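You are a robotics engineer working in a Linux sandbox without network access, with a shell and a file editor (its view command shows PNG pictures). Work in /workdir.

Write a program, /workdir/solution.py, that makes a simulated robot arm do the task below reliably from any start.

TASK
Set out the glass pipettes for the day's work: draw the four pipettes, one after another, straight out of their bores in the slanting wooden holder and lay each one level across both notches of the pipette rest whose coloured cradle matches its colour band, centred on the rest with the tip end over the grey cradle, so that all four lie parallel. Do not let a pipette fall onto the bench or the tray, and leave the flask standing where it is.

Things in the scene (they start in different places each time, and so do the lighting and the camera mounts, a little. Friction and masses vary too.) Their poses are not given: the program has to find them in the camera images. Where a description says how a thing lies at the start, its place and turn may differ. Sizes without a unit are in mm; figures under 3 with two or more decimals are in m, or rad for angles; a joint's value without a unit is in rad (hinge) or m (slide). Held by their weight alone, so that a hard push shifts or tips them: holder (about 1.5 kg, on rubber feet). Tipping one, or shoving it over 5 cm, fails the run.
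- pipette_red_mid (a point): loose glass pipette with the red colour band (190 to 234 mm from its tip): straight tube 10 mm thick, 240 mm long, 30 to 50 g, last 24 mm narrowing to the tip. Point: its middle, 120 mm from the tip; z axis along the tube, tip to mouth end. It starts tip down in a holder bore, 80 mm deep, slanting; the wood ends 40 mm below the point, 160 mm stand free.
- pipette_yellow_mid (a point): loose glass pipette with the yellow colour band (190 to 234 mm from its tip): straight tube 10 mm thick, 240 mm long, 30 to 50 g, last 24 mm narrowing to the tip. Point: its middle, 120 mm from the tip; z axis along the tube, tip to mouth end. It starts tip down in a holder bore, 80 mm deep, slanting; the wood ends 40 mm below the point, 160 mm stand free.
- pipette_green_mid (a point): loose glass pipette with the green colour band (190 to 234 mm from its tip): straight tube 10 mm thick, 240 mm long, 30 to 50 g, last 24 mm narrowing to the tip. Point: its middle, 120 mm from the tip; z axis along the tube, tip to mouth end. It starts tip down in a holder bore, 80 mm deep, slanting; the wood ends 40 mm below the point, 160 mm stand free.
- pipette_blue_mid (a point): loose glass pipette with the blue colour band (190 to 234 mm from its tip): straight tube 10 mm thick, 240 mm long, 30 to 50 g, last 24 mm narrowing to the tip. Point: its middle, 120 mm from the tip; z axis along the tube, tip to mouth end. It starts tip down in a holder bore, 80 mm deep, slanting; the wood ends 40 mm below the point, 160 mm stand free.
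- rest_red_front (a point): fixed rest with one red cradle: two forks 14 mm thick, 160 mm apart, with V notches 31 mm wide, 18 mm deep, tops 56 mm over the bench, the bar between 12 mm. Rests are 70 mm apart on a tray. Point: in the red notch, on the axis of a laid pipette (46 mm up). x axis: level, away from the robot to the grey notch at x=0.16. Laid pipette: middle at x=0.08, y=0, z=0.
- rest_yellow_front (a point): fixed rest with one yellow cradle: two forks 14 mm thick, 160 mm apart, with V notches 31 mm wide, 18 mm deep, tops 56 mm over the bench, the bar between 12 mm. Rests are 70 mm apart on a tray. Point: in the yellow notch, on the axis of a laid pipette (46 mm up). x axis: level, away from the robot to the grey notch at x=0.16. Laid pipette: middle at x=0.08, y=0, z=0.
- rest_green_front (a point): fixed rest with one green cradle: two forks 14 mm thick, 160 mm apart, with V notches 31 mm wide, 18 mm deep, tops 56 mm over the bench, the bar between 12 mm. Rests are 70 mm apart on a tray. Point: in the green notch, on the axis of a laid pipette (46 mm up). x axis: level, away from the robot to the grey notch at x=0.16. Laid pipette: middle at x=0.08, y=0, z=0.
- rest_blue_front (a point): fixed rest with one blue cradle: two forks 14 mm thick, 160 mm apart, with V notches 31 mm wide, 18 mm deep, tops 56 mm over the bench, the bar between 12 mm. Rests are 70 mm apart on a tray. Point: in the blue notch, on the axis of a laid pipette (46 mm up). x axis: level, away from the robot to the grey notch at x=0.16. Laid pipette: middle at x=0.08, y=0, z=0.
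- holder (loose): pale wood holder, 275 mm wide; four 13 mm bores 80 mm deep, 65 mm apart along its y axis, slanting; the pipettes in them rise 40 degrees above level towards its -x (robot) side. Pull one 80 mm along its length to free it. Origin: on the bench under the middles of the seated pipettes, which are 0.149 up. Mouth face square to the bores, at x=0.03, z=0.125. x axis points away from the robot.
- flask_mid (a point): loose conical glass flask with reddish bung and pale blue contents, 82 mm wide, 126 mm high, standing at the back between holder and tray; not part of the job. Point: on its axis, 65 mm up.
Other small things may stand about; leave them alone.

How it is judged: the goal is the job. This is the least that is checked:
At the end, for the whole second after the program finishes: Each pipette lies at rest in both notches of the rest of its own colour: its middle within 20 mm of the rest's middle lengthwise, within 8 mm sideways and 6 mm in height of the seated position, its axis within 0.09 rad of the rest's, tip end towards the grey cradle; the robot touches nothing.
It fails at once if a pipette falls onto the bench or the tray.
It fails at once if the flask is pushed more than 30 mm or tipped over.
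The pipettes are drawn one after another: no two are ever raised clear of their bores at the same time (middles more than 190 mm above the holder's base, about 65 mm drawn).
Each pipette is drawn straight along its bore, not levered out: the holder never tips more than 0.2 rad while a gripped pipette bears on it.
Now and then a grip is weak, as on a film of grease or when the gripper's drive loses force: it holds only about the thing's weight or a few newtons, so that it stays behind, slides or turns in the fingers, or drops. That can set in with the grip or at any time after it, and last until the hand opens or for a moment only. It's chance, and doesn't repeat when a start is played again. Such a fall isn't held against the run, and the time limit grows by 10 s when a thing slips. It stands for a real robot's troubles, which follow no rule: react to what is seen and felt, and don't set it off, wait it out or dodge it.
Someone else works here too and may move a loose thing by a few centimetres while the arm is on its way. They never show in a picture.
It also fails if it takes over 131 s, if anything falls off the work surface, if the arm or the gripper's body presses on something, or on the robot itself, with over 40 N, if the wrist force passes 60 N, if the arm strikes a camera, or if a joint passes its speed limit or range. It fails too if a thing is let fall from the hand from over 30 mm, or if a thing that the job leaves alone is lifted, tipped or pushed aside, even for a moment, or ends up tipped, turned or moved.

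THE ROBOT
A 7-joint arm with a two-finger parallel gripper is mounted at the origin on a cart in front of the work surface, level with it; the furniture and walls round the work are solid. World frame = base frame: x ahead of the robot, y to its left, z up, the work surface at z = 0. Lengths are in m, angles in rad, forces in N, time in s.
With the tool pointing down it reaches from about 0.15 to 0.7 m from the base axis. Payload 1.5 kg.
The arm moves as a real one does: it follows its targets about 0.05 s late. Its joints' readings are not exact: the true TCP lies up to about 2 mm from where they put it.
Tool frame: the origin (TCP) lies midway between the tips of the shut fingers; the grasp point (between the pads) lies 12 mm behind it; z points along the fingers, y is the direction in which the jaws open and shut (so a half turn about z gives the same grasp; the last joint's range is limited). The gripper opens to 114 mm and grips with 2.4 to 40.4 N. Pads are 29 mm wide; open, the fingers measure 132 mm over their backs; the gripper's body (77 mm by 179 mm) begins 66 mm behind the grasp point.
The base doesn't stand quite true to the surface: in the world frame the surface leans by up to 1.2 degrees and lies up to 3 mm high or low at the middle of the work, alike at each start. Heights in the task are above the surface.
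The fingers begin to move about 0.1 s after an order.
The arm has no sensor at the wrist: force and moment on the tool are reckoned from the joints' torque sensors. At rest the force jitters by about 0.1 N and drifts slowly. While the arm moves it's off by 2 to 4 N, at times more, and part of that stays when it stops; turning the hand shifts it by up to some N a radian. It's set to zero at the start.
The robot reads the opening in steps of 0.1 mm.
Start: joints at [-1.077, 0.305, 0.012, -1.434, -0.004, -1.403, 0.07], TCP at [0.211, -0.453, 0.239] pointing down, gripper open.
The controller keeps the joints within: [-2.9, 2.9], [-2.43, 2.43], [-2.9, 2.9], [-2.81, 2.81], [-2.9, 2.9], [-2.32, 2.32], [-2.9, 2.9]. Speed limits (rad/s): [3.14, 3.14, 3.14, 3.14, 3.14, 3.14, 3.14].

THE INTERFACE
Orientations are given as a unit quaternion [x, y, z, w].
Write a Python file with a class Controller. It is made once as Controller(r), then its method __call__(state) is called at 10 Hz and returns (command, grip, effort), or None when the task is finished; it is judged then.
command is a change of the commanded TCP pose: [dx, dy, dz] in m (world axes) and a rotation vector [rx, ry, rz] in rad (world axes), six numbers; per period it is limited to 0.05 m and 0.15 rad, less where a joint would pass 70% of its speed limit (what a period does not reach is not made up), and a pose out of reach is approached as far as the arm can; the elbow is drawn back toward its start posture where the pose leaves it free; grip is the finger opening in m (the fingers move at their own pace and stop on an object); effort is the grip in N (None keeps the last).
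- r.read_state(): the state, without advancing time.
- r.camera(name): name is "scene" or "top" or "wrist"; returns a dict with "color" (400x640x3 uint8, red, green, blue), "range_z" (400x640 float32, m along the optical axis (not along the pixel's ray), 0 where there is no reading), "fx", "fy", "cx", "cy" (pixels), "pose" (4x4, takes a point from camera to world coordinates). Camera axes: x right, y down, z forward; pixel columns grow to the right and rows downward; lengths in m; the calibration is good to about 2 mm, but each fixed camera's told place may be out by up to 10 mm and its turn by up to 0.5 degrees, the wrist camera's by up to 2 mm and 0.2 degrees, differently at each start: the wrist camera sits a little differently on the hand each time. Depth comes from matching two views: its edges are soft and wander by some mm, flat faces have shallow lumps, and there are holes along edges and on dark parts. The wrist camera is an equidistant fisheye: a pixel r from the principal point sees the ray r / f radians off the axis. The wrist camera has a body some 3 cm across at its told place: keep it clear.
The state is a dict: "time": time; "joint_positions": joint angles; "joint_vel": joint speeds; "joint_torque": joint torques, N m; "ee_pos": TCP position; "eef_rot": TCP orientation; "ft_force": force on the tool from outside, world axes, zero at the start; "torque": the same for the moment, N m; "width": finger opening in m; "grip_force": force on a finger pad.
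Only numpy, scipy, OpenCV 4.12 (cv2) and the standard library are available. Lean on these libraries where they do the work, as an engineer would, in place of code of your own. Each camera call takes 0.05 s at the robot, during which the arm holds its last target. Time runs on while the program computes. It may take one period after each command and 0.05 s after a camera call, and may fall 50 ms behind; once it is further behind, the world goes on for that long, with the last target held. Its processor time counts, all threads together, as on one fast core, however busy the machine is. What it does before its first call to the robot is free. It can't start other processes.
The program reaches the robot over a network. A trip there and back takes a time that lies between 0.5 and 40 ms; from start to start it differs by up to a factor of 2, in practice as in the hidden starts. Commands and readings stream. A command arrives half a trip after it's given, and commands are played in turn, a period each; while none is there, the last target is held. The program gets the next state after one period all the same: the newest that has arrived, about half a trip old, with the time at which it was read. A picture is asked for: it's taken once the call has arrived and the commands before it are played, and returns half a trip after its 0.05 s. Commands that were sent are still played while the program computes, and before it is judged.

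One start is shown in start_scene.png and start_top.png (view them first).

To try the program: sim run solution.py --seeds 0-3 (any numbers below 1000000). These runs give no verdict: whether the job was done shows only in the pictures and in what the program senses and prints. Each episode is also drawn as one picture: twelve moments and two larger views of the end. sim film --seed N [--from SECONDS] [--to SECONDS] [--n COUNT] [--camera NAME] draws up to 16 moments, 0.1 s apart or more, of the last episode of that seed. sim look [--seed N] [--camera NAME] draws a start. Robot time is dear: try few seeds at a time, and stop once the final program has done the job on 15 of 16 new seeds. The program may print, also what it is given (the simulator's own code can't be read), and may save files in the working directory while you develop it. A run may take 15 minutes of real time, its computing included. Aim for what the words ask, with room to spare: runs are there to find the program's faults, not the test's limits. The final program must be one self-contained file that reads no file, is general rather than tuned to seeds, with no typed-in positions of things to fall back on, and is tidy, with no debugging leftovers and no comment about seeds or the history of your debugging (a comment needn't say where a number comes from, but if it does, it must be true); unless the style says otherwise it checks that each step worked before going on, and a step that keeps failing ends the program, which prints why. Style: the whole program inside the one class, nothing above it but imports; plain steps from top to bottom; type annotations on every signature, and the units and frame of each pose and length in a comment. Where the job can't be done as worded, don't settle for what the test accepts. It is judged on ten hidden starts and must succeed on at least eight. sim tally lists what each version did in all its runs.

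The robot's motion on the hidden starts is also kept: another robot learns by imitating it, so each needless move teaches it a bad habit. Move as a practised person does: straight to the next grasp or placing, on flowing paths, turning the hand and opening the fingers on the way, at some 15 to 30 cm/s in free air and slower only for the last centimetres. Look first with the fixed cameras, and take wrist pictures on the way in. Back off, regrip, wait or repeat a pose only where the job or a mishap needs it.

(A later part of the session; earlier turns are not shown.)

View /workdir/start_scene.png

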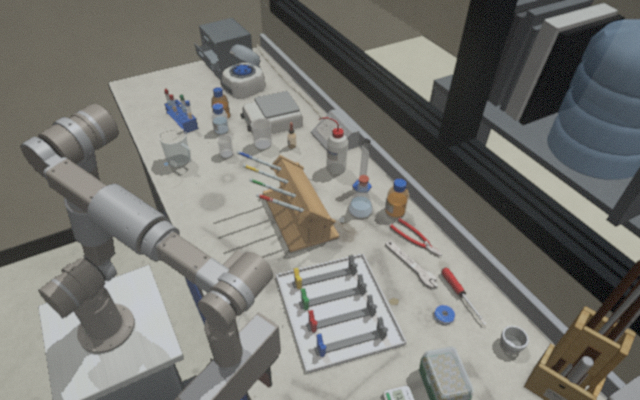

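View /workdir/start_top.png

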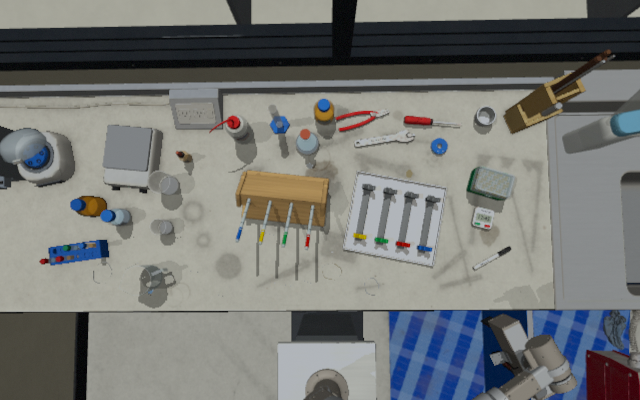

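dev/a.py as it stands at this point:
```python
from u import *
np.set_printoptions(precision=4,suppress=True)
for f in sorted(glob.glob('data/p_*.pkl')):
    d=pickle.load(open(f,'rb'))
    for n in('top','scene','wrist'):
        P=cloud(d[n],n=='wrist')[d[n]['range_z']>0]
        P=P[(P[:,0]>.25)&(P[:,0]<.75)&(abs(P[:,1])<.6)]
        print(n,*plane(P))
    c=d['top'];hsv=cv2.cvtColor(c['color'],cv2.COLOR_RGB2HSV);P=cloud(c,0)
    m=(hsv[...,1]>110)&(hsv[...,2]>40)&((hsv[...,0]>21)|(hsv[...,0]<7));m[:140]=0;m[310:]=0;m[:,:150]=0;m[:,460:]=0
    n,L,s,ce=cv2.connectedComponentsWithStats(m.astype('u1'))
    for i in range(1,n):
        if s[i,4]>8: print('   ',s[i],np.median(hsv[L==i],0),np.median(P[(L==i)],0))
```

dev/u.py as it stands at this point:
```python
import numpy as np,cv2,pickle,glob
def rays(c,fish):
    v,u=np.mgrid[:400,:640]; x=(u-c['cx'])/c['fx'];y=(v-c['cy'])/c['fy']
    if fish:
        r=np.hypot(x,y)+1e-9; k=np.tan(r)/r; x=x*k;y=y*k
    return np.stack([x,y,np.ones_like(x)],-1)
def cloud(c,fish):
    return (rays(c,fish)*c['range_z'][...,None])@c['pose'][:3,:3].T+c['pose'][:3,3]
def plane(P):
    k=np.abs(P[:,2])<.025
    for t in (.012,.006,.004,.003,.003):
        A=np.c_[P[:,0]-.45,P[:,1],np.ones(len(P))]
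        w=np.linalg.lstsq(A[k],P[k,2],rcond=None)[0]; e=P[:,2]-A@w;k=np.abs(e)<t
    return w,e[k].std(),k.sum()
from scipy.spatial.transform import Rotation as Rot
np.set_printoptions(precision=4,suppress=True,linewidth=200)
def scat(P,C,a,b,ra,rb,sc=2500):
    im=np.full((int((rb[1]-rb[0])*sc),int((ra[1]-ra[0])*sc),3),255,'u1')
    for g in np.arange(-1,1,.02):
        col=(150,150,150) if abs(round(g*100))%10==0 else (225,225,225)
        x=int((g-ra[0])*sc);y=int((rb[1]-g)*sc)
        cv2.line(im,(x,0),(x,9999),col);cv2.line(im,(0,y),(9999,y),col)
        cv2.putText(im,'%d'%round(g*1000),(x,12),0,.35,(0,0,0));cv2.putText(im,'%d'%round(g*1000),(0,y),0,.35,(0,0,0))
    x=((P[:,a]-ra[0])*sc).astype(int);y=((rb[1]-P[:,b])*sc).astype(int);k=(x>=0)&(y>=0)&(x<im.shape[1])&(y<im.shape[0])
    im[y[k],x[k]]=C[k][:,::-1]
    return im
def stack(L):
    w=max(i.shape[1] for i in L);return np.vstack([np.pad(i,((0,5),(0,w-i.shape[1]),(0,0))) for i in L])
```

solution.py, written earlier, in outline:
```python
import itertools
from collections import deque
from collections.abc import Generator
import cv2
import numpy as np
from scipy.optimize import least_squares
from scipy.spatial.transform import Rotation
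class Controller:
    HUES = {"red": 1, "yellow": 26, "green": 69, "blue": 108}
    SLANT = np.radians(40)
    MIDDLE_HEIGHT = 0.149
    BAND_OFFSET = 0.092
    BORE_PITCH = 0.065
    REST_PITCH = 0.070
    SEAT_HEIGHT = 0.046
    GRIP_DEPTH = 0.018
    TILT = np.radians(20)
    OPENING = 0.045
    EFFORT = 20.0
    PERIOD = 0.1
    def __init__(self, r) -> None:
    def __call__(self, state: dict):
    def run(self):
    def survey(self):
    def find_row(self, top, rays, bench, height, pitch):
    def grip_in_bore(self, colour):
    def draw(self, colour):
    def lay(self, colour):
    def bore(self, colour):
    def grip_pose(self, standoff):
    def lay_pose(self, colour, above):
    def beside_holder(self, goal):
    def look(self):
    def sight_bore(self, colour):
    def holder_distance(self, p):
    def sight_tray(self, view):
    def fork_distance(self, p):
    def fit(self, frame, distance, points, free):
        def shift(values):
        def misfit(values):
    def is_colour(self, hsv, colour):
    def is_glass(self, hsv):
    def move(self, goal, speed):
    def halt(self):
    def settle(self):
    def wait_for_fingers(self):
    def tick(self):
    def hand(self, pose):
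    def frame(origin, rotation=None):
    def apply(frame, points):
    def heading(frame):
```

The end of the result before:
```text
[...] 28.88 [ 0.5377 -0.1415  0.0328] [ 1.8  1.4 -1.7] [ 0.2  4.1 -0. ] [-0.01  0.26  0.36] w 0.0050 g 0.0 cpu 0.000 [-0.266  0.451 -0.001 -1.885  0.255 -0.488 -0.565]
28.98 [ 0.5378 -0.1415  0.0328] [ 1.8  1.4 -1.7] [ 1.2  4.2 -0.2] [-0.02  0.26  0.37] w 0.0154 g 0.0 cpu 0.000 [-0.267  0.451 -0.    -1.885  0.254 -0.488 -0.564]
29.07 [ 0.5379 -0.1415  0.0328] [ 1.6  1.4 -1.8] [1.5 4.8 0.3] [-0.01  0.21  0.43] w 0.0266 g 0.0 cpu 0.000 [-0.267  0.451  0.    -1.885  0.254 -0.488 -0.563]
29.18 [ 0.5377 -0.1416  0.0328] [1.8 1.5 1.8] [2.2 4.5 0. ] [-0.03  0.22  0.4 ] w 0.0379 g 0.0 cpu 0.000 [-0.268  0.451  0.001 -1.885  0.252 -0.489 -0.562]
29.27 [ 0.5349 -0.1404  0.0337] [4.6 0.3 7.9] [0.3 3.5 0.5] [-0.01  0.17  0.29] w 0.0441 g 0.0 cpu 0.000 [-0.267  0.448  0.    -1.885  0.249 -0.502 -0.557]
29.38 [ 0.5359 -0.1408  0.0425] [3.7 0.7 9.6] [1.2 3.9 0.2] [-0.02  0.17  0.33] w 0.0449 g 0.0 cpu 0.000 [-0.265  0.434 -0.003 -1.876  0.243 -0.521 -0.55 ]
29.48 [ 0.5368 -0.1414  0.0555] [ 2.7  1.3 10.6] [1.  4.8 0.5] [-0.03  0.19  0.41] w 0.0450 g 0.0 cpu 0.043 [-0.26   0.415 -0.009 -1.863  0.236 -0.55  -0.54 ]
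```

```bash
cd /workdir; cat > solution.py <<'E'
import itertools
from collections import Counter, deque
from collections.abc import Callable, Generator
from typing import Any

import cv2
import numpy as np
from scipy.optimize import least_squares
from scipy.spatial.transform import Rotation


class Controller:
    """Draws four pipettes from their holder and lays each on the rest of its colour.

    Lengths are in m, angles in rad, forces in N, speeds in m/s. Everything is in the world frame
    unless a comment names another. A "frame" is a 4x4 matrix from one of these to the world:
      hand    the tool frame, its origin moved GRIP_DEPTH back from the fingertips
      holder  origin on the bench under the pipettes' middles, x away from the robot, z up
      tray    origin on the bench amid the four rests, x towards the grey cradles, z up
      tube    origin at a pipette's middle, x towards its tip, y level
    A "pose" is the hand's [x, y, z, yaw, roll, pitch] in the world. With zero angles the fingers
    point down and close along y; positive pitch swings the fingertips towards the robot.
    """

    Order = tuple[np.ndarray, float, float]  # TCP step (m, rad; world), opening (m), effort (N)
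    Step = Generator[Order, None, Any]  # a stretch of the job, one order per period
    View = dict[str, np.ndarray]  # a wrist picture, see look()

    HUES = {"red": 1, "yellow": 26, "green": 69, "blue": 108}  # OpenCV hue, 0 to 180

    # Pipette, m along it from its middle
    HALF_LENGTH = 0.120
    BAND_OFFSET = 0.092  # to the middle of the colour band
    RING_OFFSET = 0.063  # to the thin coloured ring ahead of the band

    # Holder frame
    SLANT = np.radians(40)  # rad, bores above level
    MIDDLE_HEIGHT = 0.149  # m, middles of the seated pipettes
    FACE_OFFSET = 0.040  # m along a bore, from a seated middle to the wood
    BORE_PITCH = 0.065  # m
    HOLDER_HALF_WIDTH = 0.1375  # m

    # Tray frame
    SEAT_HEIGHT = 0.046  # m, axis of a laid pipette
    FORK_OFFSET = 0.080  # m along x, either fork
    REST_PITCH = 0.070  # m

    # Hand
    GRIP_DEPTH = 0.020  # m from the fingertips back to a held pipette
    TILT = np.radians(20)  # rad, pitch at the holder; the other half of the slant is taken at the rest
    OPENING = 0.045  # m, passes between neighbouring pipettes
    NARROW_OPENING = 0.030  # m, for regripping and for tight places
    EFFORT = 20.0  # N
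    PERIOD = 0.1  # s
    TURN_RATE = 0.9  # rad/s
    TRIES = 5

    def __init__(self, r: Any) -> None:
        self.robot = r
        self.opening = self.OPENING
        self.bias = np.zeros(3)  # m, world: what must be added to a target for the TCP to read it
        self.random = np.random.default_rng(0)
        self.job = self.run()

    def __call__(self, state: dict) -> Order | None:
        self.state = state
        try:
            return next(self.job, None)
        except RuntimeError as reason:
            print(f"Stopped at {state['time']:.1f} s: {reason}")
            return None

    # ---------------------------------------------------------------- the job

    def run(self) -> Step:
        """Set the pipettes out, starting nearest the tray so that none is carried past another."""
        self.survey()
        self.in_bores = set(self.bores)
        waiting, laid, tries = deque(self.bores), [], Counter()
        while waiting:
            colour = waiting.popleft()
            tries[colour] += 1
            if tries[colour] > self.TRIES:
                raise RuntimeError(f"the {colour} pipette is not on its rest after {self.TRIES} tries")
            if colour in self.in_bores:
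                held = yield from self.take_from_bore(colour)
            else:
                held = yield from self.pick_up(colour)
            if held and (yield from self.lay(colour)):
                view = self.look()
                laid.append(colour)
                astray = [c for c in laid if not self.is_seated(view, c, closely=c == colour)]
                laid = [c for c in laid if c not in astray]
                waiting.extendleft(astray)
                self.note(f"{', '.join(astray)} not seated" if astray else f"{colour} laid")
            elif held or colour in self.in_bores:
                waiting.appendleft(colour)
            else:
                waiting.append(colour)  # out of reach for now: the others may be in the way
        yield from self.halt()

    def take_from_bore(self, colour: str) -> Step:
        """Grip the pipette at its middle and draw it. True once it is held clear of the holder."""
        if not (yield from self.reach_bore(colour)):
            self.note(f"{colour} is not in its bore")
            self.in_bores.discard(colour)
            return False
        for _ in range(self.TRIES):
            yield from self.close_on(self.grip_pose(0.0))
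            if self.has_pipette() and (yield from self.draw(colour)):
                self.in_bores.discard(colour)
                return True
            slipped = self.has_pipette()
            yield from self.release(self.NARROW_OPENING)
            if not slipped:
                self.note(f"{colour} is not between the fingers")
                yield from self.move(self.backed_off(0.08), 0.15)
                return False
            yield from self.move(self.grip_pose(0.0), 0.10)
            yield from self.halt()
        raise RuntimeError(f"the {colour} pipette keeps slipping in its bore")

    def reach_bore(self, colour: str) -> Step:
        """Bring the open fingers round the pipette, looking on the way in. False if it is gone."""
        self.opening = self.OPENING
        self.tube = self.bore(colour)
        hover = self.grip_pose(0.11)
        yield from self.move(self.beside_holder(hover), 0.28)
        yield from self.move(hover, 0.25)
        self.sight_bore(colour)
        missing = 0
        for _ in range(self.TRIES):
            yield from self.move(self.grip_pose(0.045), 0.16)
            shift = self.sight_bore(colour)
            if shift < 0.015:
                free = yield from self.move(self.grip_pose(0.0), 0.10, self.is_free)
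                if free and (yield from self.settle()) and self.sight_bore(colour) < 0.012:
                    return True
            missing += np.isinf(shift)
            self.note(f"{colour} is not where it was seen")
            yield from self.move(self.grip_pose(0.09), 0.16)
            if missing == 2:
                return False
            self.sight_bore(colour)
        raise RuntimeError(f"cannot get the fingers round the {colour} pipette")

    def draw(self, colour: str) -> Step:
        """Pull along the bore until the tip is seen free. After a slip, ease it back in: False."""
        start = self.lead.copy()
        outward = np.r_[-self.tube[:3, 0], 0, 0, 0]
        self.held = np.linalg.inv(self.hand(start)) @ self.tube
        for travel in (0.075, 0.125):  # m along the bore
            firm = yield from self.move(start + travel * outward, 0.11, self.is_firm)
            tip_free = firm and self.sight_held(self.look(), colour)
            if not firm or self.overhang() > 0.015:
                break
        else:
            if tip_free:
                return True

        self.note(f"{colour} slips while drawn")
        self.brake()
        yield from self.halt(2)
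        if not self.has_pipette():
            return False
        view = self.look()
        if not self.sight_held(view, colour) and self.overhang() < 0.015:
            self.held = self.held @ self.frame([0.02, 0, 0])  # a slide this short shows neither end
        tube = np.linalg.inv(self.tube) @ view["hand"] @ self.held  # in the seated pipette's frame
        tip = self.apply(tube, np.array([self.HALF_LENGTH, 0, 0]))
        if tip[0] < self.FACE_OFFSET + 0.005 and np.linalg.norm(tip[1:]) > 0.004:
            # Out of the bore and no longer in line with it: it can only go on to the rest.
            clearance = max(tip[0], 0.0)
            yield from self.move(self.lead + clearance * outward, 0.11)
            return True
        drawn = max(self.HALF_LENGTH - tip[0] - 0.003, 0.0)
        yield from self.move(self.lead - drawn * outward, 0.08, self.is_free)
        yield from self.halt()
        return False

    def lay(self, colour: str) -> Step:
        """Carry the pipette to its rest, lower it into both notches, let go and lift the hand."""
        hover = self.lay_pose(colour, 0.10)
        via = self.beside_holder(hover)
        via[5] = hover[5]  # levelled early, the tip rises clear of the holder
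        held = yield from self.move(via, 0.22, self.has_pipette)
        held = held and (yield from self.move(hover, 0.25, self.has_pipette))
        for above, speed in ((0.025, 0.17), (0.0, 0.06)):  # m over the seat, m/s
            if held:
                view = self.look()
                self.sight_tray(view)
                self.sight_held(view, colour)
                held = yield from self.move(self.lay_pose(colour, above), speed, self.is_held_freely)
        for _ in range(self.TRIES):
            yield from self.halt()
            if not self.has_pipette():
                self.note(f"{colour} fell from the fingers")
                self.opening = self.OPENING
                return False
            self.sight_held(self.look(), colour)
            error = self.lay_pose(colour, 0.0) - self.lead
            if np.linalg.norm(error[:2]) < 0.008 and abs(error[2]) < 0.004 and abs(error[5]) < 0.06:
                yield from self.release(self.OPENING)
                yield from self.move(self.lead + [0, 0, 0.08, 0, 0, 0], 0.20)
                return True
            self.note(f"{colour} has shifted in the fingers")
            yield from self.move(self.lay_pose(colour, 0.0), 0.06, self.is_held_freely)
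        raise RuntimeError(f"cannot seat the {colour} pipette in its notches")

    def pick_up(self, colour: str) -> Step:
        """Fetch a pipette that fell or lies badly. True once it is held above everything else."""
        self.opening = self.NARROW_OPENING
        view = yield from self.find_loose(colour)
        grip = self.choose_grip(view) if view else None
        if grip is None:
            self.note(f"no room to grip {colour}" if view else f"{colour} not found")
            return False
        lift = np.array([0, 0, 1, 0, 0, 0])
        yield from self.move(np.r_[grip[:2], self.lead[2], grip[3:]], 0.20)
        for above, speed in ((0.10, 0.20), (0.04, 0.12)):  # m over the grip, m/s
            yield from self.move(grip + above * lift, speed)
            grip[:3] += self.follow_loose(self.look(), colour)
        yield from self.move(grip + 0.015 * lift, 0.08, self.is_free)
        yield from self.settle()
        yield from self.move(grip, 0.05, self.is_free)
        yield from self.halt()
        yield from self.close_on(self.lead)
        if self.has_pipette() and not self.is_firm():
            yield from self.release(self.NARROW_OPENING)
            yield from self.close_on(self.lead)
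        self.held = np.linalg.inv(self.hand(self.lead)) @ self.tube
        if not self.has_pipette():
            self.note(f"missed {colour}")
            yield from self.release(self.NARROW_OPENING)
        clear_of_holder = self.apply(np.linalg.inv(self.holder), self.lead[:3])[1] < -0.3
        yield from self.move(self.lead + 0.04 * lift, 0.10)
        yield from self.move(np.r_[self.lead[:2], 0.18 if clear_of_holder else 0.27, self.lead[3:]], 0.20)
        return self.has_pipette()

    def find_loose(self, colour: str) -> Step:
        """Find the band with the fixed cameras, then the whole tube from above. Gives that view."""
        height = 0.27  # m, fingertips above the pipettes in the holder
        fell_at = self.lead[:3].copy()
        yield from self.move(np.r_[self.lead[:2], height, self.lead[3], 0, 0], 0.20)
        for aside in ([0.0, -0.16], [0.0, 0.16], None):  # m, world x and y, to uncover the bench
            yield from self.halt()
            for spot in self.new_spots(colour, fell_at)[:2]:
                heading = np.arctan2(spot[1], spot[0])
                over = spot[:2] - 0.04 * np.array([np.cos(heading), np.sin(heading)])
                yield from self.move(np.r_[over, height, heading, 0, 0], 0.22)
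                yield from self.halt()
                view = self.look()
                if self.sight_loose(view, colour, spot):
                    return view
            if aside:
                yield from self.move(np.r_[fell_at[:2] + aside, height, self.lead[3:]], 0.22)
        return None

    # ---------------------------------------------------------------- where the hand goes

    def bore(self, colour: str) -> np.ndarray:
        """Tube frame of a pipette seated in its bore."""
        slant = Rotation.from_euler("y", self.SLANT)
        return self.holder @ self.frame([0, self.bores[colour], self.MIDDLE_HEIGHT], slant)

    def seat(self, colour: str) -> np.ndarray:
        """Tube frame of a pipette lying on its rest."""
        return self.tray @ self.frame([0, self.rests[colour], self.SEAT_HEIGHT])

    def grip_pose(self, standoff: float) -> np.ndarray:
        """Pose for the pipette in its bore, drawn back along the fingers by standoff (m)."""
        pose = np.r_[self.tube[:3, 3], self.heading(self.tube), 0, self.TILT]
        pose[:3] -= standoff * self.hand(pose)[:3, 2]
        return pose

    def backed_off(self, distance: float) -> np.ndarray:
        """The present pose drawn back along the fingers by distance (m)."""
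        return self.lead - np.r_[distance * self.hand(self.lead)[:3, 2], 0, 0, 0]

    def overhang(self) -> float:
        """How far (m) the held pipette's middle lies from the fingers, towards its tip."""
        return float(self.held[:3, 3] @ self.held[:3, 0])

    def lay_pose(self, colour: str, above: float) -> np.ndarray:
        """Pose that holds the pipette, as it now lies in the fingers, above (m) its seat."""
        seat = self.seat(colour)
        overhang = self.overhang()
        pinch = self.apply(self.held, np.array([-overhang, 0, 0]))  # hand frame, on the tube's axis
        slope = np.arctan2(self.held[2, 0], self.held[0, 0])
        pitch = np.clip(-slope, -0.6, 0.35)

        # Where the fingers stand along the rest (m from its middle): never on a fork.
        along, height = -overhang, above + 0.002
        if abs(abs(along) - self.FORK_OFFSET) < 0.03:
            along = np.sign(along) * (self.FORK_OFFSET + np.copysign(0.03, abs(along) - self.FORK_OFFSET))

        # A droop that the wrist cannot undo is aimed through the grey notch, which then levels it.
        droop = min(abs(slope + pitch), 1.2)
        if above > 0 and droop > 0:
            reach = min(self.FORK_OFFSET - along, (self.HALF_LENGTH + overhang - 0.02) * np.cos(droop))
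            along, height = self.FORK_OFFSET - reach, height + reach * np.tan(droop)

        # The gripper's body leans away from a holder that stands close to the rest.
        cheek = np.c_[np.linspace(0.01, 0.09, 5), np.full(5, -self.HOLDER_HALF_WIDTH), np.zeros(5)]
        gap = self.apply(np.linalg.inv(seat) @ self.holder, cheek)[:, 1].min()
        roll = np.clip((0.105 - gap) / 0.09, 0, 0.45)

        pose = np.r_[0, 0, 0, self.heading(seat), roll, pitch]
        pose[:3] = self.apply(seat, np.array([along, 0, height])) - self.apply(self.hand(pose), pinch)
        return pose

    def beside_holder(self, goal: np.ndarray) -> np.ndarray:
        """Pose on the way to goal where the hand passes the holder's end, high enough to clear it."""
        here, there = self.apply(np.linalg.inv(self.holder), np.array([self.lead[:3], goal[:3]]))[:, 1]
        edge = -self.HOLDER_HALF_WIDTH - 0.055  # m, holder y
        if max(here, there) < edge:
            return (self.lead + goal) / 2
        via = self.lead + np.clip((edge - here) / (there - here + 1e-9), 0.1, 0.9) * (goal - self.lead)
        via[2] = max(via[2], 0.21)
        return via

    def choose_grip(self, view: View) -> np.ndarray | None:
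        """Pose on the loose tube, near its middle, where fingers and body come down freely."""
        points = view["points"][view["points"][:, 2] < 0.24]
        points = points[np.linalg.norm(points[:, :2] - self.tube[:2, 3], axis=1) < 0.2][::2]
        points = points[np.linalg.norm(self.apply(np.linalg.inv(self.tube), points)[:, 1:], axis=1) > 0.008]
        azimuth = np.arctan2(self.tube[1, 3], self.tube[0, 3])
        turn = (self.heading(self.tube) - azimuth + np.pi) % (2 * np.pi) - np.pi
        yaw = azimuth + np.clip(turn, -2.7, 2.7)  # within the last joint's range
        pitch = np.clip(-np.arcsin(self.tube[2, 0]), -0.35, 0.35)
        best, least = None, np.inf
        for roll, along, depth in itertools.product(
                (0, 0.4, -0.4), (0, 0.02, -0.02, 0.04, -0.04, 0.06, -0.06), (0.016, 0.008, 0.0035)):
            cost = abs(along) * 200 + abs(roll) * 20 - depth * 500
            if cost >= least:
                continue
            pose = np.r_[self.apply(self.tube, np.array([along, 0, 0])), yaw, roll, pitch]
            pose[:3] -= (self.GRIP_DEPTH - depth) * self.hand(pose)[:3, 2]
            x, y, z = self.apply(np.linalg.inv(self.hand(pose)), points).T
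            body = (np.abs(x) < 0.045) & (np.abs(y) < 0.095) & (z < -0.055)
            fingers = (np.abs(x) < 0.017) & (np.abs(y) < 0.027) & (z < self.GRIP_DEPTH - 0.001)
            cost += fingers.sum()
            if body.sum() < 5 and cost < least:
                best, least = pose, cost
        return best

    # ---------------------------------------------------------------- fixed cameras

    def survey(self) -> None:
        """Find holder and tray from above, and check the wrist camera against the finger pads."""
        self.first = {name: self.robot.camera(name) for name in ("top", "scene")}
        top = self.first["top"]
        points = self.apply(top["pose"], (self.rays(top) * top["range_z"][..., None])[::3, ::3])
        bench = np.median(points[np.abs(points[..., 2]) < 0.03][:, 2])  # m, as this camera sees it
        band_height = self.MIDDLE_HEIGHT + self.BAND_OFFSET * np.sin(self.SLANT)
        row, self.bores = self.find_row(top, bench + band_height, self.BORE_PITCH)
        self.holder = row @ self.frame([self.BAND_OFFSET * np.cos(self.SLANT), 0, 0])
        row, self.rests = self.find_row(top, bench + self.SEAT_HEIGHT, self.REST_PITCH)
        self.tray = row @ self.frame([self.FORK_OFFSET, 0, 0])

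        self.sent = self.frame(self.state["ee_pos"], Rotation.from_quat(self.state["eef_rot"]))  # TCP
        hand = self.sent @ self.frame([0, 0, -self.GRIP_DEPTH])
        self.lead = np.r_[hand[:3, 3], Rotation.from_matrix(hand[:3, :3] * [1, -1, -1]).as_euler("ZXY")]
        self.trail = deque([self.lead] * 5, maxlen=5)

        wrist = self.robot.camera("wrist")
        self.wrist_rays = self.rays(wrist, fisheye=True)
        self.told_mount = np.linalg.inv(hand) @ wrist["pose"]  # camera to hand frame
        x, y, z = self.apply(self.told_mount, self.wrist_rays * wrist["range_z"][..., None]).reshape(-1, 3).T
        off_pad = np.abs(np.abs(y) - self.state["width"] / 2)
        pads = y[(np.abs(x) < 0.009) & (np.abs(z + 0.005) < 0.015) & (off_pad < 0.005)]
        left, right = pads[pads < 0], pads[pads > 0]
        skew = (np.median(left) + np.median(right)) / 2 if min(len(left), len(right)) > 20 else 0.0
        self.mount = self.frame([0, -skew, 0]) @ self.told_mount

    def find_row(self, top: dict, height: float, pitch: float) -> tuple[np.ndarray, dict[str, float]]:
        """Four spots, one of each colour, in a row at height and pitch (m).

        Gives a frame on the bench under the row, y along it, and each colour's y (m), lowest first.
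        """
        hsv = cv2.cvtColor(top["color"], cv2.COLOR_RGB2HSV)
        eye = top["pose"][:3, 3]
        candidates = []
        for colour in self.HUES:
            _, _, stats, centres = cv2.connectedComponentsWithStats(self.is_colour(hsv, colour).astype(np.uint8))
            centres = centres[(stats[:, cv2.CC_STAT_AREA] > 8) & (stats[:, cv2.CC_STAT_AREA] < 120)]
            sight = np.c_[(centres - [top["cx"], top["cy"]]) / [top["fx"], top["fy"]], np.ones(len(centres))]
            sight = sight @ top["pose"][:3, :3].T
            spots = (eye + sight * (height - eye[2]) / sight[:, 2:])[:, :2]
            candidates.append(spots[(spots[:, 0] > 0.2) & (np.linalg.norm(spots, axis=1) < 0.8)])
            if not len(candidates[-1]):
                raise RuntimeError(f"the top camera sees nothing {colour} within reach")
        rows = np.array(list(itertools.product(*candidates)))
        places = (rows[..., 1].argsort(axis=1).argsort(axis=1) - 1.5)[..., None] * pitch
        centres = rows.mean(axis=1, keepdims=True)
        along = (places * (rows - centres)).sum(axis=1, keepdims=True)
        along /= np.linalg.norm(along, axis=2, keepdims=True)
        misfit = np.abs(rows - centres - places * along).max(axis=(1, 2))
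        best = misfit.argmin()
        if misfit[best] > 0.009:
            raise RuntimeError(f"the top camera sees no row of four colours {pitch} m apart")
        yaw = np.arctan2(-along[best, 0, 0], along[best, 0, 1])
        offsets = {colour: y for y, colour in sorted(zip(places[best, :, 0], self.HUES))}
        return self.frame([*centres[best, 0], 0], Rotation.from_euler("z", yaw)), offsets

    def new_spots(self, colour: str, near: np.ndarray) -> list[np.ndarray]:
        """Points (m) within reach that show this colour and did not at first, nearest to near first."""
        for name, first in self.first.items():
            picture = self.robot.camera(name)
            before = self.is_colour(cv2.cvtColor(first["color"], cv2.COLOR_RGB2HSV), colour, saturation=100)
            now = self.is_colour(cv2.cvtColor(picture["color"], cv2.COLOR_RGB2HSV), colour)
            fresh = now & (picture["range_z"] > 0) & ~cv2.dilate(before.astype(np.uint8), np.ones((3, 3))).astype(bool)
            count, labels = cv2.connectedComponents(fresh.astype(np.uint8))
            points = self.apply(picture["pose"], self.rays(picture)[fresh] * picture["range_z"][fresh][:, None])
            blobs = [points[labels[fresh] == label] for label in range(1, count)]
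            spots = np.array([np.median(blob, axis=0) for blob in blobs if len(blob) >= 8]).reshape(-1, 3)
            spots = spots[(np.abs(spots[:, 2] - 0.09) < 0.12) & (np.linalg.norm(spots[:, :2], axis=1) < 0.85)]
            if len(spots):
                return list(spots[np.linalg.norm(spots - near, axis=1).argsort()])
        return []

    # ---------------------------------------------------------------- wrist camera

    def look(self) -> View:
        """A wrist picture: "points" (m, world) with their "hsv" and "relief" (m by which a point
        stands out as part of something thin), the camera's place "eye" and the "hand" frame."""
        picture = self.robot.camera("wrist")
        hand = picture["pose"] @ np.linalg.inv(self.told_mount)
        camera = hand @ self.mount
        depth = picture["range_z"]
        valid = (depth > 0.07) & (depth < 0.6)
        return {"points": self.apply(camera, self.wrist_rays[valid] * depth[valid][:, None]),
                "hsv": cv2.cvtColor(picture["color"], cv2.COLOR_RGB2HSV)[valid],
                "relief": cv2.morphologyEx(depth, cv2.MORPH_BLACKHAT, np.ones((23, 23)))[valid],
                "eye": camera[:3, 3], "hand": hand}

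    def sight_bore(self, colour: str) -> float:
        """Update the holder and the tube in it. Gives how far (m) the tube has moved, inf if unseen."""
        view = self.look()
        hsv = view["hsv"]
        wood = view["points"][(hsv[:, 0] > 7) & (hsv[:, 0] < 22) & (hsv[:, 1] > 70)][::11]
        local = self.apply(np.linalg.inv(self.holder), wood)
        upper = self.within(local, [0.06, 0, 0.125], [0.12, 0.21, 0.035])
        if upper.sum() < 100:
            raise RuntimeError("the wrist camera does not see the holder")
        wood, local = wood[upper], local[upper]
        ridge = np.median(local[local[:, 2] > np.percentile(local[:, 2], 85), 0])
        centre = np.percentile(local[:, 1], [0.5, 99.5]).mean()
        rough = self.holder @ self.frame([ridge - 0.048, centre, 0])
        self.holder = self.fit(rough, self.holder_distance, wood, [0, 2, 5])

        before, self.tube = self.tube, self.bore(colour)
        glass = self.apply(np.linalg.inv(self.tube), view["points"][self.is_glass(hsv)])
        glass = glass[self.within(glass, [-0.02, 0, 0], [0.05, 0.025, 0.012])]
        if len(glass) < 100:
            return np.inf
        y = np.percentile(glass[:, 1], 50, method="nearest")
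        crest = np.median(glass[np.abs(glass[:, 1] - y) < 0.002, 2])
        self.tube = self.tube @ self.frame([0, y, crest - 0.0045])
        return float(np.linalg.norm(self.tube[:3, 3] - before[:3, 3]))

    def holder_distance(self, points: np.ndarray) -> np.ndarray:
        """Signed distance (m) of points (holder frame) from the wedge of its roof and mouth face."""
        x, z = points[:, 0], points[:, 2] - self.MIDDLE_HEIGHT
        roof = x * np.sin(self.SLANT) + z * np.cos(self.SLANT) - 0.023
        face = self.FACE_OFFSET - x * np.cos(self.SLANT) + z * np.sin(self.SLANT)
        return np.maximum(roof, face)

    def sight_tray(self, view: View) -> None:
        """Update the tray from the forks in view, if they fit."""
        points = view["points"][::2]
        local = self.apply(np.linalg.inv(self.tray), points)
        local[:, 0] = np.abs(local[:, 0])
        forks = points[self.within(local, [self.FORK_OFFSET, 0, 0.043], [0.03, 0.145, 0.022])]
        if len(forks) > 200:
            tray = self.fit(self.tray, self.fork_distance, forks, [0, 1, 2, 5])
            if np.median(np.abs(self.fork_distance(self.apply(np.linalg.inv(tray), forks)))) < 0.003:
                self.tray = tray

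    def fork_distance(self, points: np.ndarray) -> np.ndarray:
        """Signed distance (m) of points (tray frame) from the nearest notched fork."""
        x = np.abs(np.abs(points[:, 0]) - self.FORK_OFFSET)
        y = np.abs(np.abs(np.abs(points[:, 1]) - self.REST_PITCH) - self.REST_PITCH / 2)
        z = points[:, 2]
        notch = ((z - 0.038) * 0.0155 - y * 0.018) / np.hypot(0.0155, 0.018)
        return np.max([x - 0.007, y - 0.018, z - 0.056, notch], axis=0)

    def sight_held(self, view: View, colour: str) -> bool:
        """Update held, the tube frame in the hand frame. True if its tip or band fixed it lengthwise."""
        to_hand = np.linalg.inv(view["hand"])
        points = self.apply(to_hand, view["points"])
        between = self.within(points, [0.08, 0, 0.08], [0.14, 0.006, 0.16])
        points = self.apply(to_hand, self.onto_axis(view["points"][between], view["eye"]))
        hsv = view["hsv"][between]
        band = self.is_colour(hsv, colour) & (np.abs(points[:, 1]) < 0.003)
        tube = points[self.is_glass(hsv) | band]
        line = self.find_line(tube, tube[np.linalg.norm(tube, axis=1) < 0.035])
        if line is None:
            return False
        origin, direction = line
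        direction *= np.sign(direction @ [1, 0, 0.6])  # the tip lies ahead of or beyond the fingers
        origin -= (origin @ direction) * direction
        end = self.run_end(self.stations(tube, origin, direction))
        ring = self.stations(points[band], origin, direction)
        tip = self.apply(np.linalg.inv(self.holder) @ view["hand"], origin + end * direction)
        in_wood = abs(tip[1]) < self.HOLDER_HALF_WIDTH and self.holder_distance(tip[None])[0] < 0.004
        if len(ring) > 15:
            overhang = np.percentile(ring, 97) + self.RING_OFFSET
        else:
            overhang = self.overhang() if in_wood else end - self.HALF_LENGTH
        self.held = self.tube_frame(origin + overhang * direction, direction)
        return len(ring) > 15 or not in_wood

    def is_seated(self, view: View, colour: str, closely: bool) -> bool:
        """Whether a tube lies along this rest; if closely, also whether it is level and centred."""
        to_seat = np.linalg.inv(self.seat(colour))
        points = view["points"][self.is_glass(view["hsv"])]
        points = points[self.within(self.apply(to_seat, points), [0.04, 0, 0], [0.12, 0.014, 0.014])]
        points = self.apply(to_seat, self.onto_axis(points, view["eye"]))
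        between_forks = points[np.abs(points[:, 0]) < 0.06]
        if not closely:
            return len(between_forks) > 20
        line = self.find_line(points, between_forks)
        if line is None:
            return False
        origin, direction = line
        direction /= direction[0]
        origin -= origin[0] * direction
        end = self.run_end(self.stations(points, origin, direction / np.linalg.norm(direction)))
        return bool(np.abs(origin).max() < 0.005 and np.abs(direction[1:]).max() < 0.05
                    and abs(end - self.HALF_LENGTH) < 0.013)

    def sight_loose(self, view: View, colour: str, spot: np.ndarray) -> bool:
        """Set tube to the pipette whose band lies near spot (m). False if there is none."""
        near = np.linalg.norm(view["points"] - spot, axis=1) < 0.24
        near &= (view["relief"] > 0.003) & (view["points"][:, 2] < 0.23)
        points, hsv = self.onto_axis(view["points"][near], view["eye"]), view["hsv"][near]
        on_seat = self.apply(np.linalg.inv(self.seat(colour)), points)
        cradle = self.within(on_seat, [-self.FORK_OFFSET, 0, -0.018], [0.013, 0.024, 0.031])
        band = points[self.is_colour(hsv, colour) & ~cradle & (np.linalg.norm(points - spot, axis=1) < 0.06)]
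        glass = points[self.is_glass(hsv)]
        line = self.find_line(np.vstack([glass, band, band, band]), band)
        if line is None:
            return False
        origin, direction = line
        band_at, glass_at = self.stations(band, origin, direction), self.stations(glass, origin, direction)
        if len(band_at) < 10 or len(np.unique(np.round(glass_at / 0.01))) < 8:
            return False
        origin += np.percentile(band_at, [3, 97]).mean() * direction
        direction *= np.sign(np.median(glass_at) - np.median(band_at))
        self.tube = self.tube_frame(origin + self.BAND_OFFSET * direction, direction)
        return True

    def follow_loose(self, view: View, colour: str) -> np.ndarray:
        """Correct tube sideways and in height from close by. Gives the correction (m)."""
        to_tube = np.linalg.inv(self.tube)
        thin = (view["relief"] > 0.003) & (self.is_glass(view["hsv"]) | self.is_colour(view["hsv"], colour))
        points = view["points"][thin]
        points = points[self.within(self.apply(to_tube, points), [0.02, 0, 0], [0.09, 0.025, 0.015])]
        points = self.apply(to_tube, self.onto_axis(points, view["eye"]))
        line = self.find_line(points, points)
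        if line is None or abs(line[1][0]) < 0.98:
            return np.zeros(3)
        origin, direction = line
        shift = self.tube[:3, :3] @ (origin - origin[0] / direction[0] * direction)
        self.tube[:3, 3] += shift
        return shift

    # ---------------------------------------------------------------- fitting

    def fit(self, frame: np.ndarray, distance: Callable, points: np.ndarray, free: list[int]) -> np.ndarray:
        """Frame moved so that points (m) lie on the surface that distance describes in it.

        free indexes the motions allowed: 0 to 2 along its axes, 3 to 5 about them.
        """
        local = self.apply(np.linalg.inv(frame), points[::1 + len(points) // 600])

        def motion(values: np.ndarray) -> np.ndarray:
            twist = np.zeros(6)
            twist[free] = values
            return self.frame(twist[:3], Rotation.from_rotvec(twist[3:]))

        def misfit(values: np.ndarray) -> np.ndarray:
            return distance(self.apply(np.linalg.inv(motion(values)), local))

        values = np.zeros(len(free))
        for tolerance in (0.005, 0.001):  # m
            values = least_squares(misfit, values, loss="cauchy", f_scale=tolerance, max_nfev=12, ftol=1e-3,
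                                   x_scale=np.where(np.array(free) < 3, 0.01, 0.1)).x
        return frame @ motion(values)

    def find_line(self, points: np.ndarray, anchors: np.ndarray) -> tuple[np.ndarray, np.ndarray] | None:
        """The line through one of the anchors that most points lie on: a point (m) and a direction."""
        if len(anchors) < 10 or len(points) < 40:
            return None
        sample = points[::1 + len(points) // 700]
        starts = self.random.choice(anchors, 200)
        spans = self.random.choice(points, 200) - starts
        lengths = np.linalg.norm(spans, axis=1)
        directions = spans / np.maximum(lengths, 1e-6)[:, None]
        offsets = sample - starts[:, None]
        off_line = (offsets ** 2).sum(axis=2) - np.einsum("ijk,ik->ij", offsets, directions) ** 2
        best = ((off_line < 0.003 ** 2).sum(axis=1) * (lengths > 0.025)).argmax()
        origin, direction = starts[best], directions[best]
        for _ in range(3):
            inliers = points[np.linalg.norm(np.cross(points - origin, direction), axis=1) < 0.004]
            if len(inliers) < 30:
                return None
            direction, origin = cv2.fitLine(inliers, cv2.DIST_L2, 0, 0.01, 0.01).astype(float).reshape(2, 3)
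        return origin, direction

    @staticmethod
    def stations(points: np.ndarray, origin: np.ndarray, direction: np.ndarray) -> np.ndarray:
        """How far (m) along the line each of the points that lie on it is, in rising order."""
        offsets = points - origin
        return np.sort(offsets[np.linalg.norm(np.cross(offsets, direction), axis=1) < 0.004] @ direction)

    @staticmethod
    def run_end(stations: np.ndarray) -> float:
        """Where (m) the unbroken run of stations beyond the line's origin ends."""
        ahead = np.r_[0.04, stations[stations > 0.04], np.inf]
        return float(ahead[np.argmax(np.diff(ahead) > 0.02)])

    @staticmethod
    def onto_axis(points: np.ndarray, eye: np.ndarray) -> np.ndarray:
        """Points (m) seen on a tube's skin from eye, pushed along their rays to about its axis."""
        sight = points - eye
        return points + 0.0035 * sight / np.linalg.norm(sight, axis=1, keepdims=True)

    def is_colour(self, hsv: np.ndarray, colour: str, saturation: int = 150) -> np.ndarray:
        off_hue = (hsv[..., 0].astype(int) - self.HUES[colour] + 90) % 180 - 90
        return (np.abs(off_hue) < 6) & (hsv[..., 1] > saturation) & (hsv[..., 2] > 35)

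    @staticmethod
    def is_glass(hsv: np.ndarray) -> np.ndarray:
        """Pale and nearly colourless: neither wood, band nor finger."""
        return (hsv[..., 1] < 75) & (hsv[..., 2] > 50)

    # ---------------------------------------------------------------- feeling

    def has_pipette(self) -> bool:
        return self.state["width"] > 0.006

    def is_free(self) -> bool:
        """Nothing presses on the hand harder than the force reading's own error."""
        return np.linalg.norm(self.state["ft_force"]) < 12.0

    def is_held_freely(self) -> bool:
        return self.has_pipette() and self.is_free()

    def is_firm(self) -> bool:
        return self.is_held_freely() and self.state["grip_force"] > self.EFFORT / 2

    def note(self, event: str) -> None:
        print(f"{self.state['time']:5.1f} s  {event}")

    # ---------------------------------------------------------------- moving

    def move(self, goal: np.ndarray, speed: float, watch: Callable[[], bool] | None = None) -> Step:
        """Run the lead pose straight to goal. False, with the arm stopped, as soon as watch fails.

        The hand follows the mean of the last few lead poses, so moves flow into each other.
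        """
        start, gap = self.lead, goal - self.lead
        duration = max(np.linalg.norm(gap[:3]) / speed, np.linalg.norm(gap[3:]) / self.TURN_RATE)
        periods = max(round(duration / self.PERIOD), 1)
        for period in range(1, periods + 1):
            if watch and not watch():
                self.brake()
                return False
            self.lead = start + gap * period / periods
            yield self.order()
        return True

    def brake(self) -> None:
        """Stop at the pose last ordered."""
        self.lead = np.mean(self.trail, axis=0) - np.r_[self.bias, 0, 0, 0]
        self.trail.extend([np.mean(self.trail, axis=0)] * self.trail.maxlen)

    def halt(self, periods: int = 5) -> Step:
        """Let the hand catch up with the lead pose."""
        for _ in range(periods):
            yield self.order()

    def settle(self) -> Step:
        """Come to rest and take out what the arm fell short by. False if it is touching something."""
        yield from self.halt(6)
        if not self.is_free():
            return False
        self.bias += self.apply(self.hand(self.lead), np.array([0, 0, self.GRIP_DEPTH])) - self.state["ee_pos"]
        turned = Rotation.from_quat(self.state["eef_rot"])
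        if (turned.inv() * Rotation.from_matrix(self.sent[:3, :3])).magnitude() > 0.03:
            self.sent[:3, :3] = turned.as_matrix()
        return True

    def close_on(self, pose: np.ndarray) -> Step:
        """Shut the fingers while making the last small correction to pose."""
        self.opening = 0.0
        self.lead = pose
        for _ in range(15):
            before = self.state["width"]
            yield self.order()
            if before < 0.02 and abs(self.state["width"] - before) < 0.001:
                return

    def release(self, opening: float) -> Step:
        """Open the fingers to opening (m), waiting only until they are clear of the tube."""
        self.opening = opening
        for _ in range(15):
            if self.state["width"] > 0.02:
                return
            yield self.order()
        raise RuntimeError("the fingers do not open")

    def order(self) -> Order:
        """This period's command."""
        self.trail.append(self.lead + np.r_[self.bias, 0, 0, 0])
        tcp = self.hand(np.mean(self.trail, axis=0)) @ self.frame([0, 0, self.GRIP_DEPTH])
        turn = Rotation.from_matrix(tcp[:3, :3] @ self.sent[:3, :3].T).as_rotvec()
        command = np.r_[tcp[:3, 3] - self.sent[:3, 3], turn]
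        self.sent = tcp
        return command, self.opening, self.EFFORT

    # ---------------------------------------------------------------- geometry

    def hand(self, pose: np.ndarray) -> np.ndarray:
        """The hand frame at a pose."""
        return self.frame(pose[:3], Rotation.from_euler("ZXY", pose[3:]) * Rotation.from_euler("x", np.pi))

    def tube_frame(self, middle: np.ndarray, direction: np.ndarray) -> np.ndarray:
        """Frame at middle (m) with x along direction."""
        angles = [np.arctan2(direction[1], direction[0]), -np.arcsin(np.clip(direction[2], -1, 1))]
        return self.frame(middle, Rotation.from_euler("ZY", angles))

    @staticmethod
    def frame(origin: np.ndarray | list[float], rotation: Rotation | None = None) -> np.ndarray:
        frame = np.eye(4)
        frame[:3, 3] = origin
        if rotation is not None:
            frame[:3, :3] = rotation.as_matrix()
        return frame

    @staticmethod
    def apply(frame: np.ndarray, points: np.ndarray) -> np.ndarray:
        return points @ frame[:3, :3].T + frame[:3, 3]

    @staticmethod
    def heading(frame: np.ndarray) -> float:
        """Yaw (rad) of a frame's x axis."""
        return float(np.arctan2(frame[1, 0], frame[0, 0]))

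    @staticmethod
    def within(points: np.ndarray, centre: list[float], half_size: list[float]) -> np.ndarray:
        """Which points lie in a box (m, in the points' own frame)."""
        return (np.abs(points - centre) < half_size).all(axis=1)

    @staticmethod
    def rays(picture: dict, fisheye: bool = False) -> np.ndarray:
        """Each pixel's ray in the camera frame, scaled to unit depth."""
        v, u = np.indices(picture["range_z"].shape)
        x, y = (u - picture["cx"]) / picture["fx"], (v - picture["cy"]) / picture["fy"]
        angle = np.maximum(np.hypot(x, y), 1e-9)
        stretch = np.tan(angle) / angle if fisheye else 1.0
        return np.stack([x * stretch, y * stretch, np.ones_like(x)], axis=-1)
E
cat > dev/off.py <<'E'
import sys;sys.path.insert(0,'.')
from u import *
import time
from solution import Controller
log,pics=pickle.load(open(sorted(glob.glob('data/r_*.pkl'))[0],'rb'))
class R:
    def camera(s,n): return pics[0] if n!='wrist' else pics[s.i]
r=R();r.i=1;c=Controller(r);c.state=log[0];t=time.time();c.survey();print(time.time()-t,c.mount[:3,3]-c.told_mount[:3,3],c.bores,c.rests)
c.tube=c.bore('red');c.held=np.eye(4)
for i,col,what in [(2,'red','b'),(3,'red','b'),(4,'red','b'),(5,'red','h'),(6,'red','h'),(7,'red','h'),(8,'red','th'),(9,'red','th'),(10,'red','h'),(11,'red','s'),(12,'green','b'),(13,'green','b'),(14,'green','b'),(16,'green','h'),(17,'green','h'),(18,'green','th'),(19,'green','th'),(20,'green','h'),(21,'green','s'),(22,'yellow','b'),(23,'yellow','b'),(24,'yellow','b'),(26,'yellow','h'),(27,'yellow','h'),(31,'green','s')]:
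    r.i=i;t=time.process_time();o=''
    if what=='b': c.held=np.eye(4);o=(c.sight_bore(col),c.tube[:3,3])
    else:
        v=c.look()
        if 't' in what: c.sight_tray(v);o=str(c.tray[:3,3])
        if 'h' in what: o+=str((c.sight_held(v,col),round(c.overhang(),4),c.held[:3,3],np.degrees(np.arctan2(c.held[2,0],c.held[0,0])).round(1)))
        if 's' in what: o=[(k,c.is_seated(v,k,False),c.is_seated(v,k,True)) for k in c.rests]
    print(i,col,what,'%.3f'%(time.process_time()-t),o)
r.i=22;v=c.look()
for col in('red','green'):
    print(c.sight_loose(v,col,c.apply(c.seat(col),np.array([-.09,0,0]))),np.linalg.inv(c.seat(col))@c.tube)
    t=time.process_time();print(c.choose_grip(v),time.process_time()-t)
E
OMP_NUM_THREADS=1 OPENBLAS_NUM_THREADS=1 python3 dev/off.py
```

```text
0.26224803924560547 [0.     0.0023 0.    ] {'red': np.float64(-0.0975), 'green': np.float64(-0.0325), 'yellow': np.float64(0.0325), 'blue': np.float64(0.0975)} {'red': np.float64(-0.10500000000000001), 'blue': np.float64(-0.035), 'green': np.float64(0.035), 'yellow': np.float64(0.10500000000000001)}
2 red b 0.069 (0.012614337380884485, array([0.5874, 0.093 , 0.1505]))
3 red b 0.042 (0.0013246729524569736, array([0.5882, 0.0941, 0.1505]))
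4 red b 0.046 (0.0005175379786172182, array([0.5884, 0.0936, 0.1503]))
5 red h 0.057 (False, -0.0, array([-0.0008,  0.0002,  0.0023]), np.float64(19.5))
6 red h 0.040 (False, 0.0, array([-0.0004, -0.0003,  0.0011]), np.float64(19.7))
7 red h 0.037 (True, 0.0315, array([0.0292, 0.0004, 0.012 ]), np.float64(19.7))
8 red th 0.055 [ 0.5421 -0.2483  0.0028](True, 0.0369, array([0.026 , 0.    , 0.0265]), np.float64(40.1))
9 red th 0.075 [ 0.5426 -0.2487  0.003 ](True, 0.0376, array([ 0.0264, -0.0001,  0.027 ]), np.float64(40.1))
10 red h 0.052 (True, 0.0381, array([0.0349, 0.0005, 0.0155]), np.float64(21.1))
11 red s 0.156 [('red', True, False), ('blue', False, False), ('green', False, False), ('yellow', False, False)]
12 green b 0.042 (0.035549531587336015, array([0.6129, 0.0679, 0.1507]))
13 green b 0.041 (0.0011582555353598213, array([0.6131, 0.0689, 0.1513]))
14 green b 0.045 (0.0015363289443532837, array([0.6135, 0.0676, 0.1507]))
16 green h 0.049 (False, -0.0, array([-0.0004, -0.0002,  0.0012]), np.float64(19.5))
17 green h 0.046 (True, 0.0037, array([ 0.003 , -0.0002,  0.0024]), np.float64(19.9))
18 green th 0.056 [ 0.542  -0.2485  0.0021](True, 0.0026, array([0.002 , 0.0002, 0.002 ]), np.float64(19.9))
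19 green th 0.067 [ 0.542  -0.2484  0.0024](True, 0.002, array([0.0015, 0.0002, 0.0018]), np.float64(19.9))
20 green h 0.047 (True, 0.0033, array([ 0.0027, -0.0002,  0.0022]), np.float64(20.1))
21 green s 0.160 [('red', True, False), ('blue', False, False), ('green', True, True), ('yellow', False, False)]
22 yellow b 0.045 (0.0641311450279919, array([0.605 , 0.1311, 0.1506]))
23 yellow b 0.040 (0.0003638388300711787, array([0.6053, 0.131 , 0.1508]))
24 yellow b 0.037 (0.0007469663350444988, array([0.6056, 0.1316, 0.1505]))
26 yellow h 0.040 (False, -0.0, array([-0.0004, -0.0003,  0.0011]), np.float64(19.8))
27 yellow h 0.045 (True, 0.0831, array([ 0.0777, -0.0001,  0.0296]), np.float64(19.8))
31 green s 0.135 [('red', True, False), ('blue', False, False), ('green', True, True), ('yellow', False, False)]
True [[ 0.9999 -0.012   0.0013  0.0282]
 [ 0.012   0.9999  0.     -0.0004]
 [-0.0013 -0.      1.      0.0016]
 [ 0.      0.      0.      1.    ]]
[ 0.5796 -0.3509  0.0665  0.1018  0.      0.0013] 0.013886992999999848
False [[ 0.9999 -0.012   0.0013  0.0282]
 [ 0.012   0.9999  0.     -0.1404]
 [-0.0013 -0.      1.      0.0016]
 [ 0.      0.      0.      1.    ]]
[ 0.5796 -0.3509  0.0665  0.1018  0.      0.0013] 0.015057940999999797
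```

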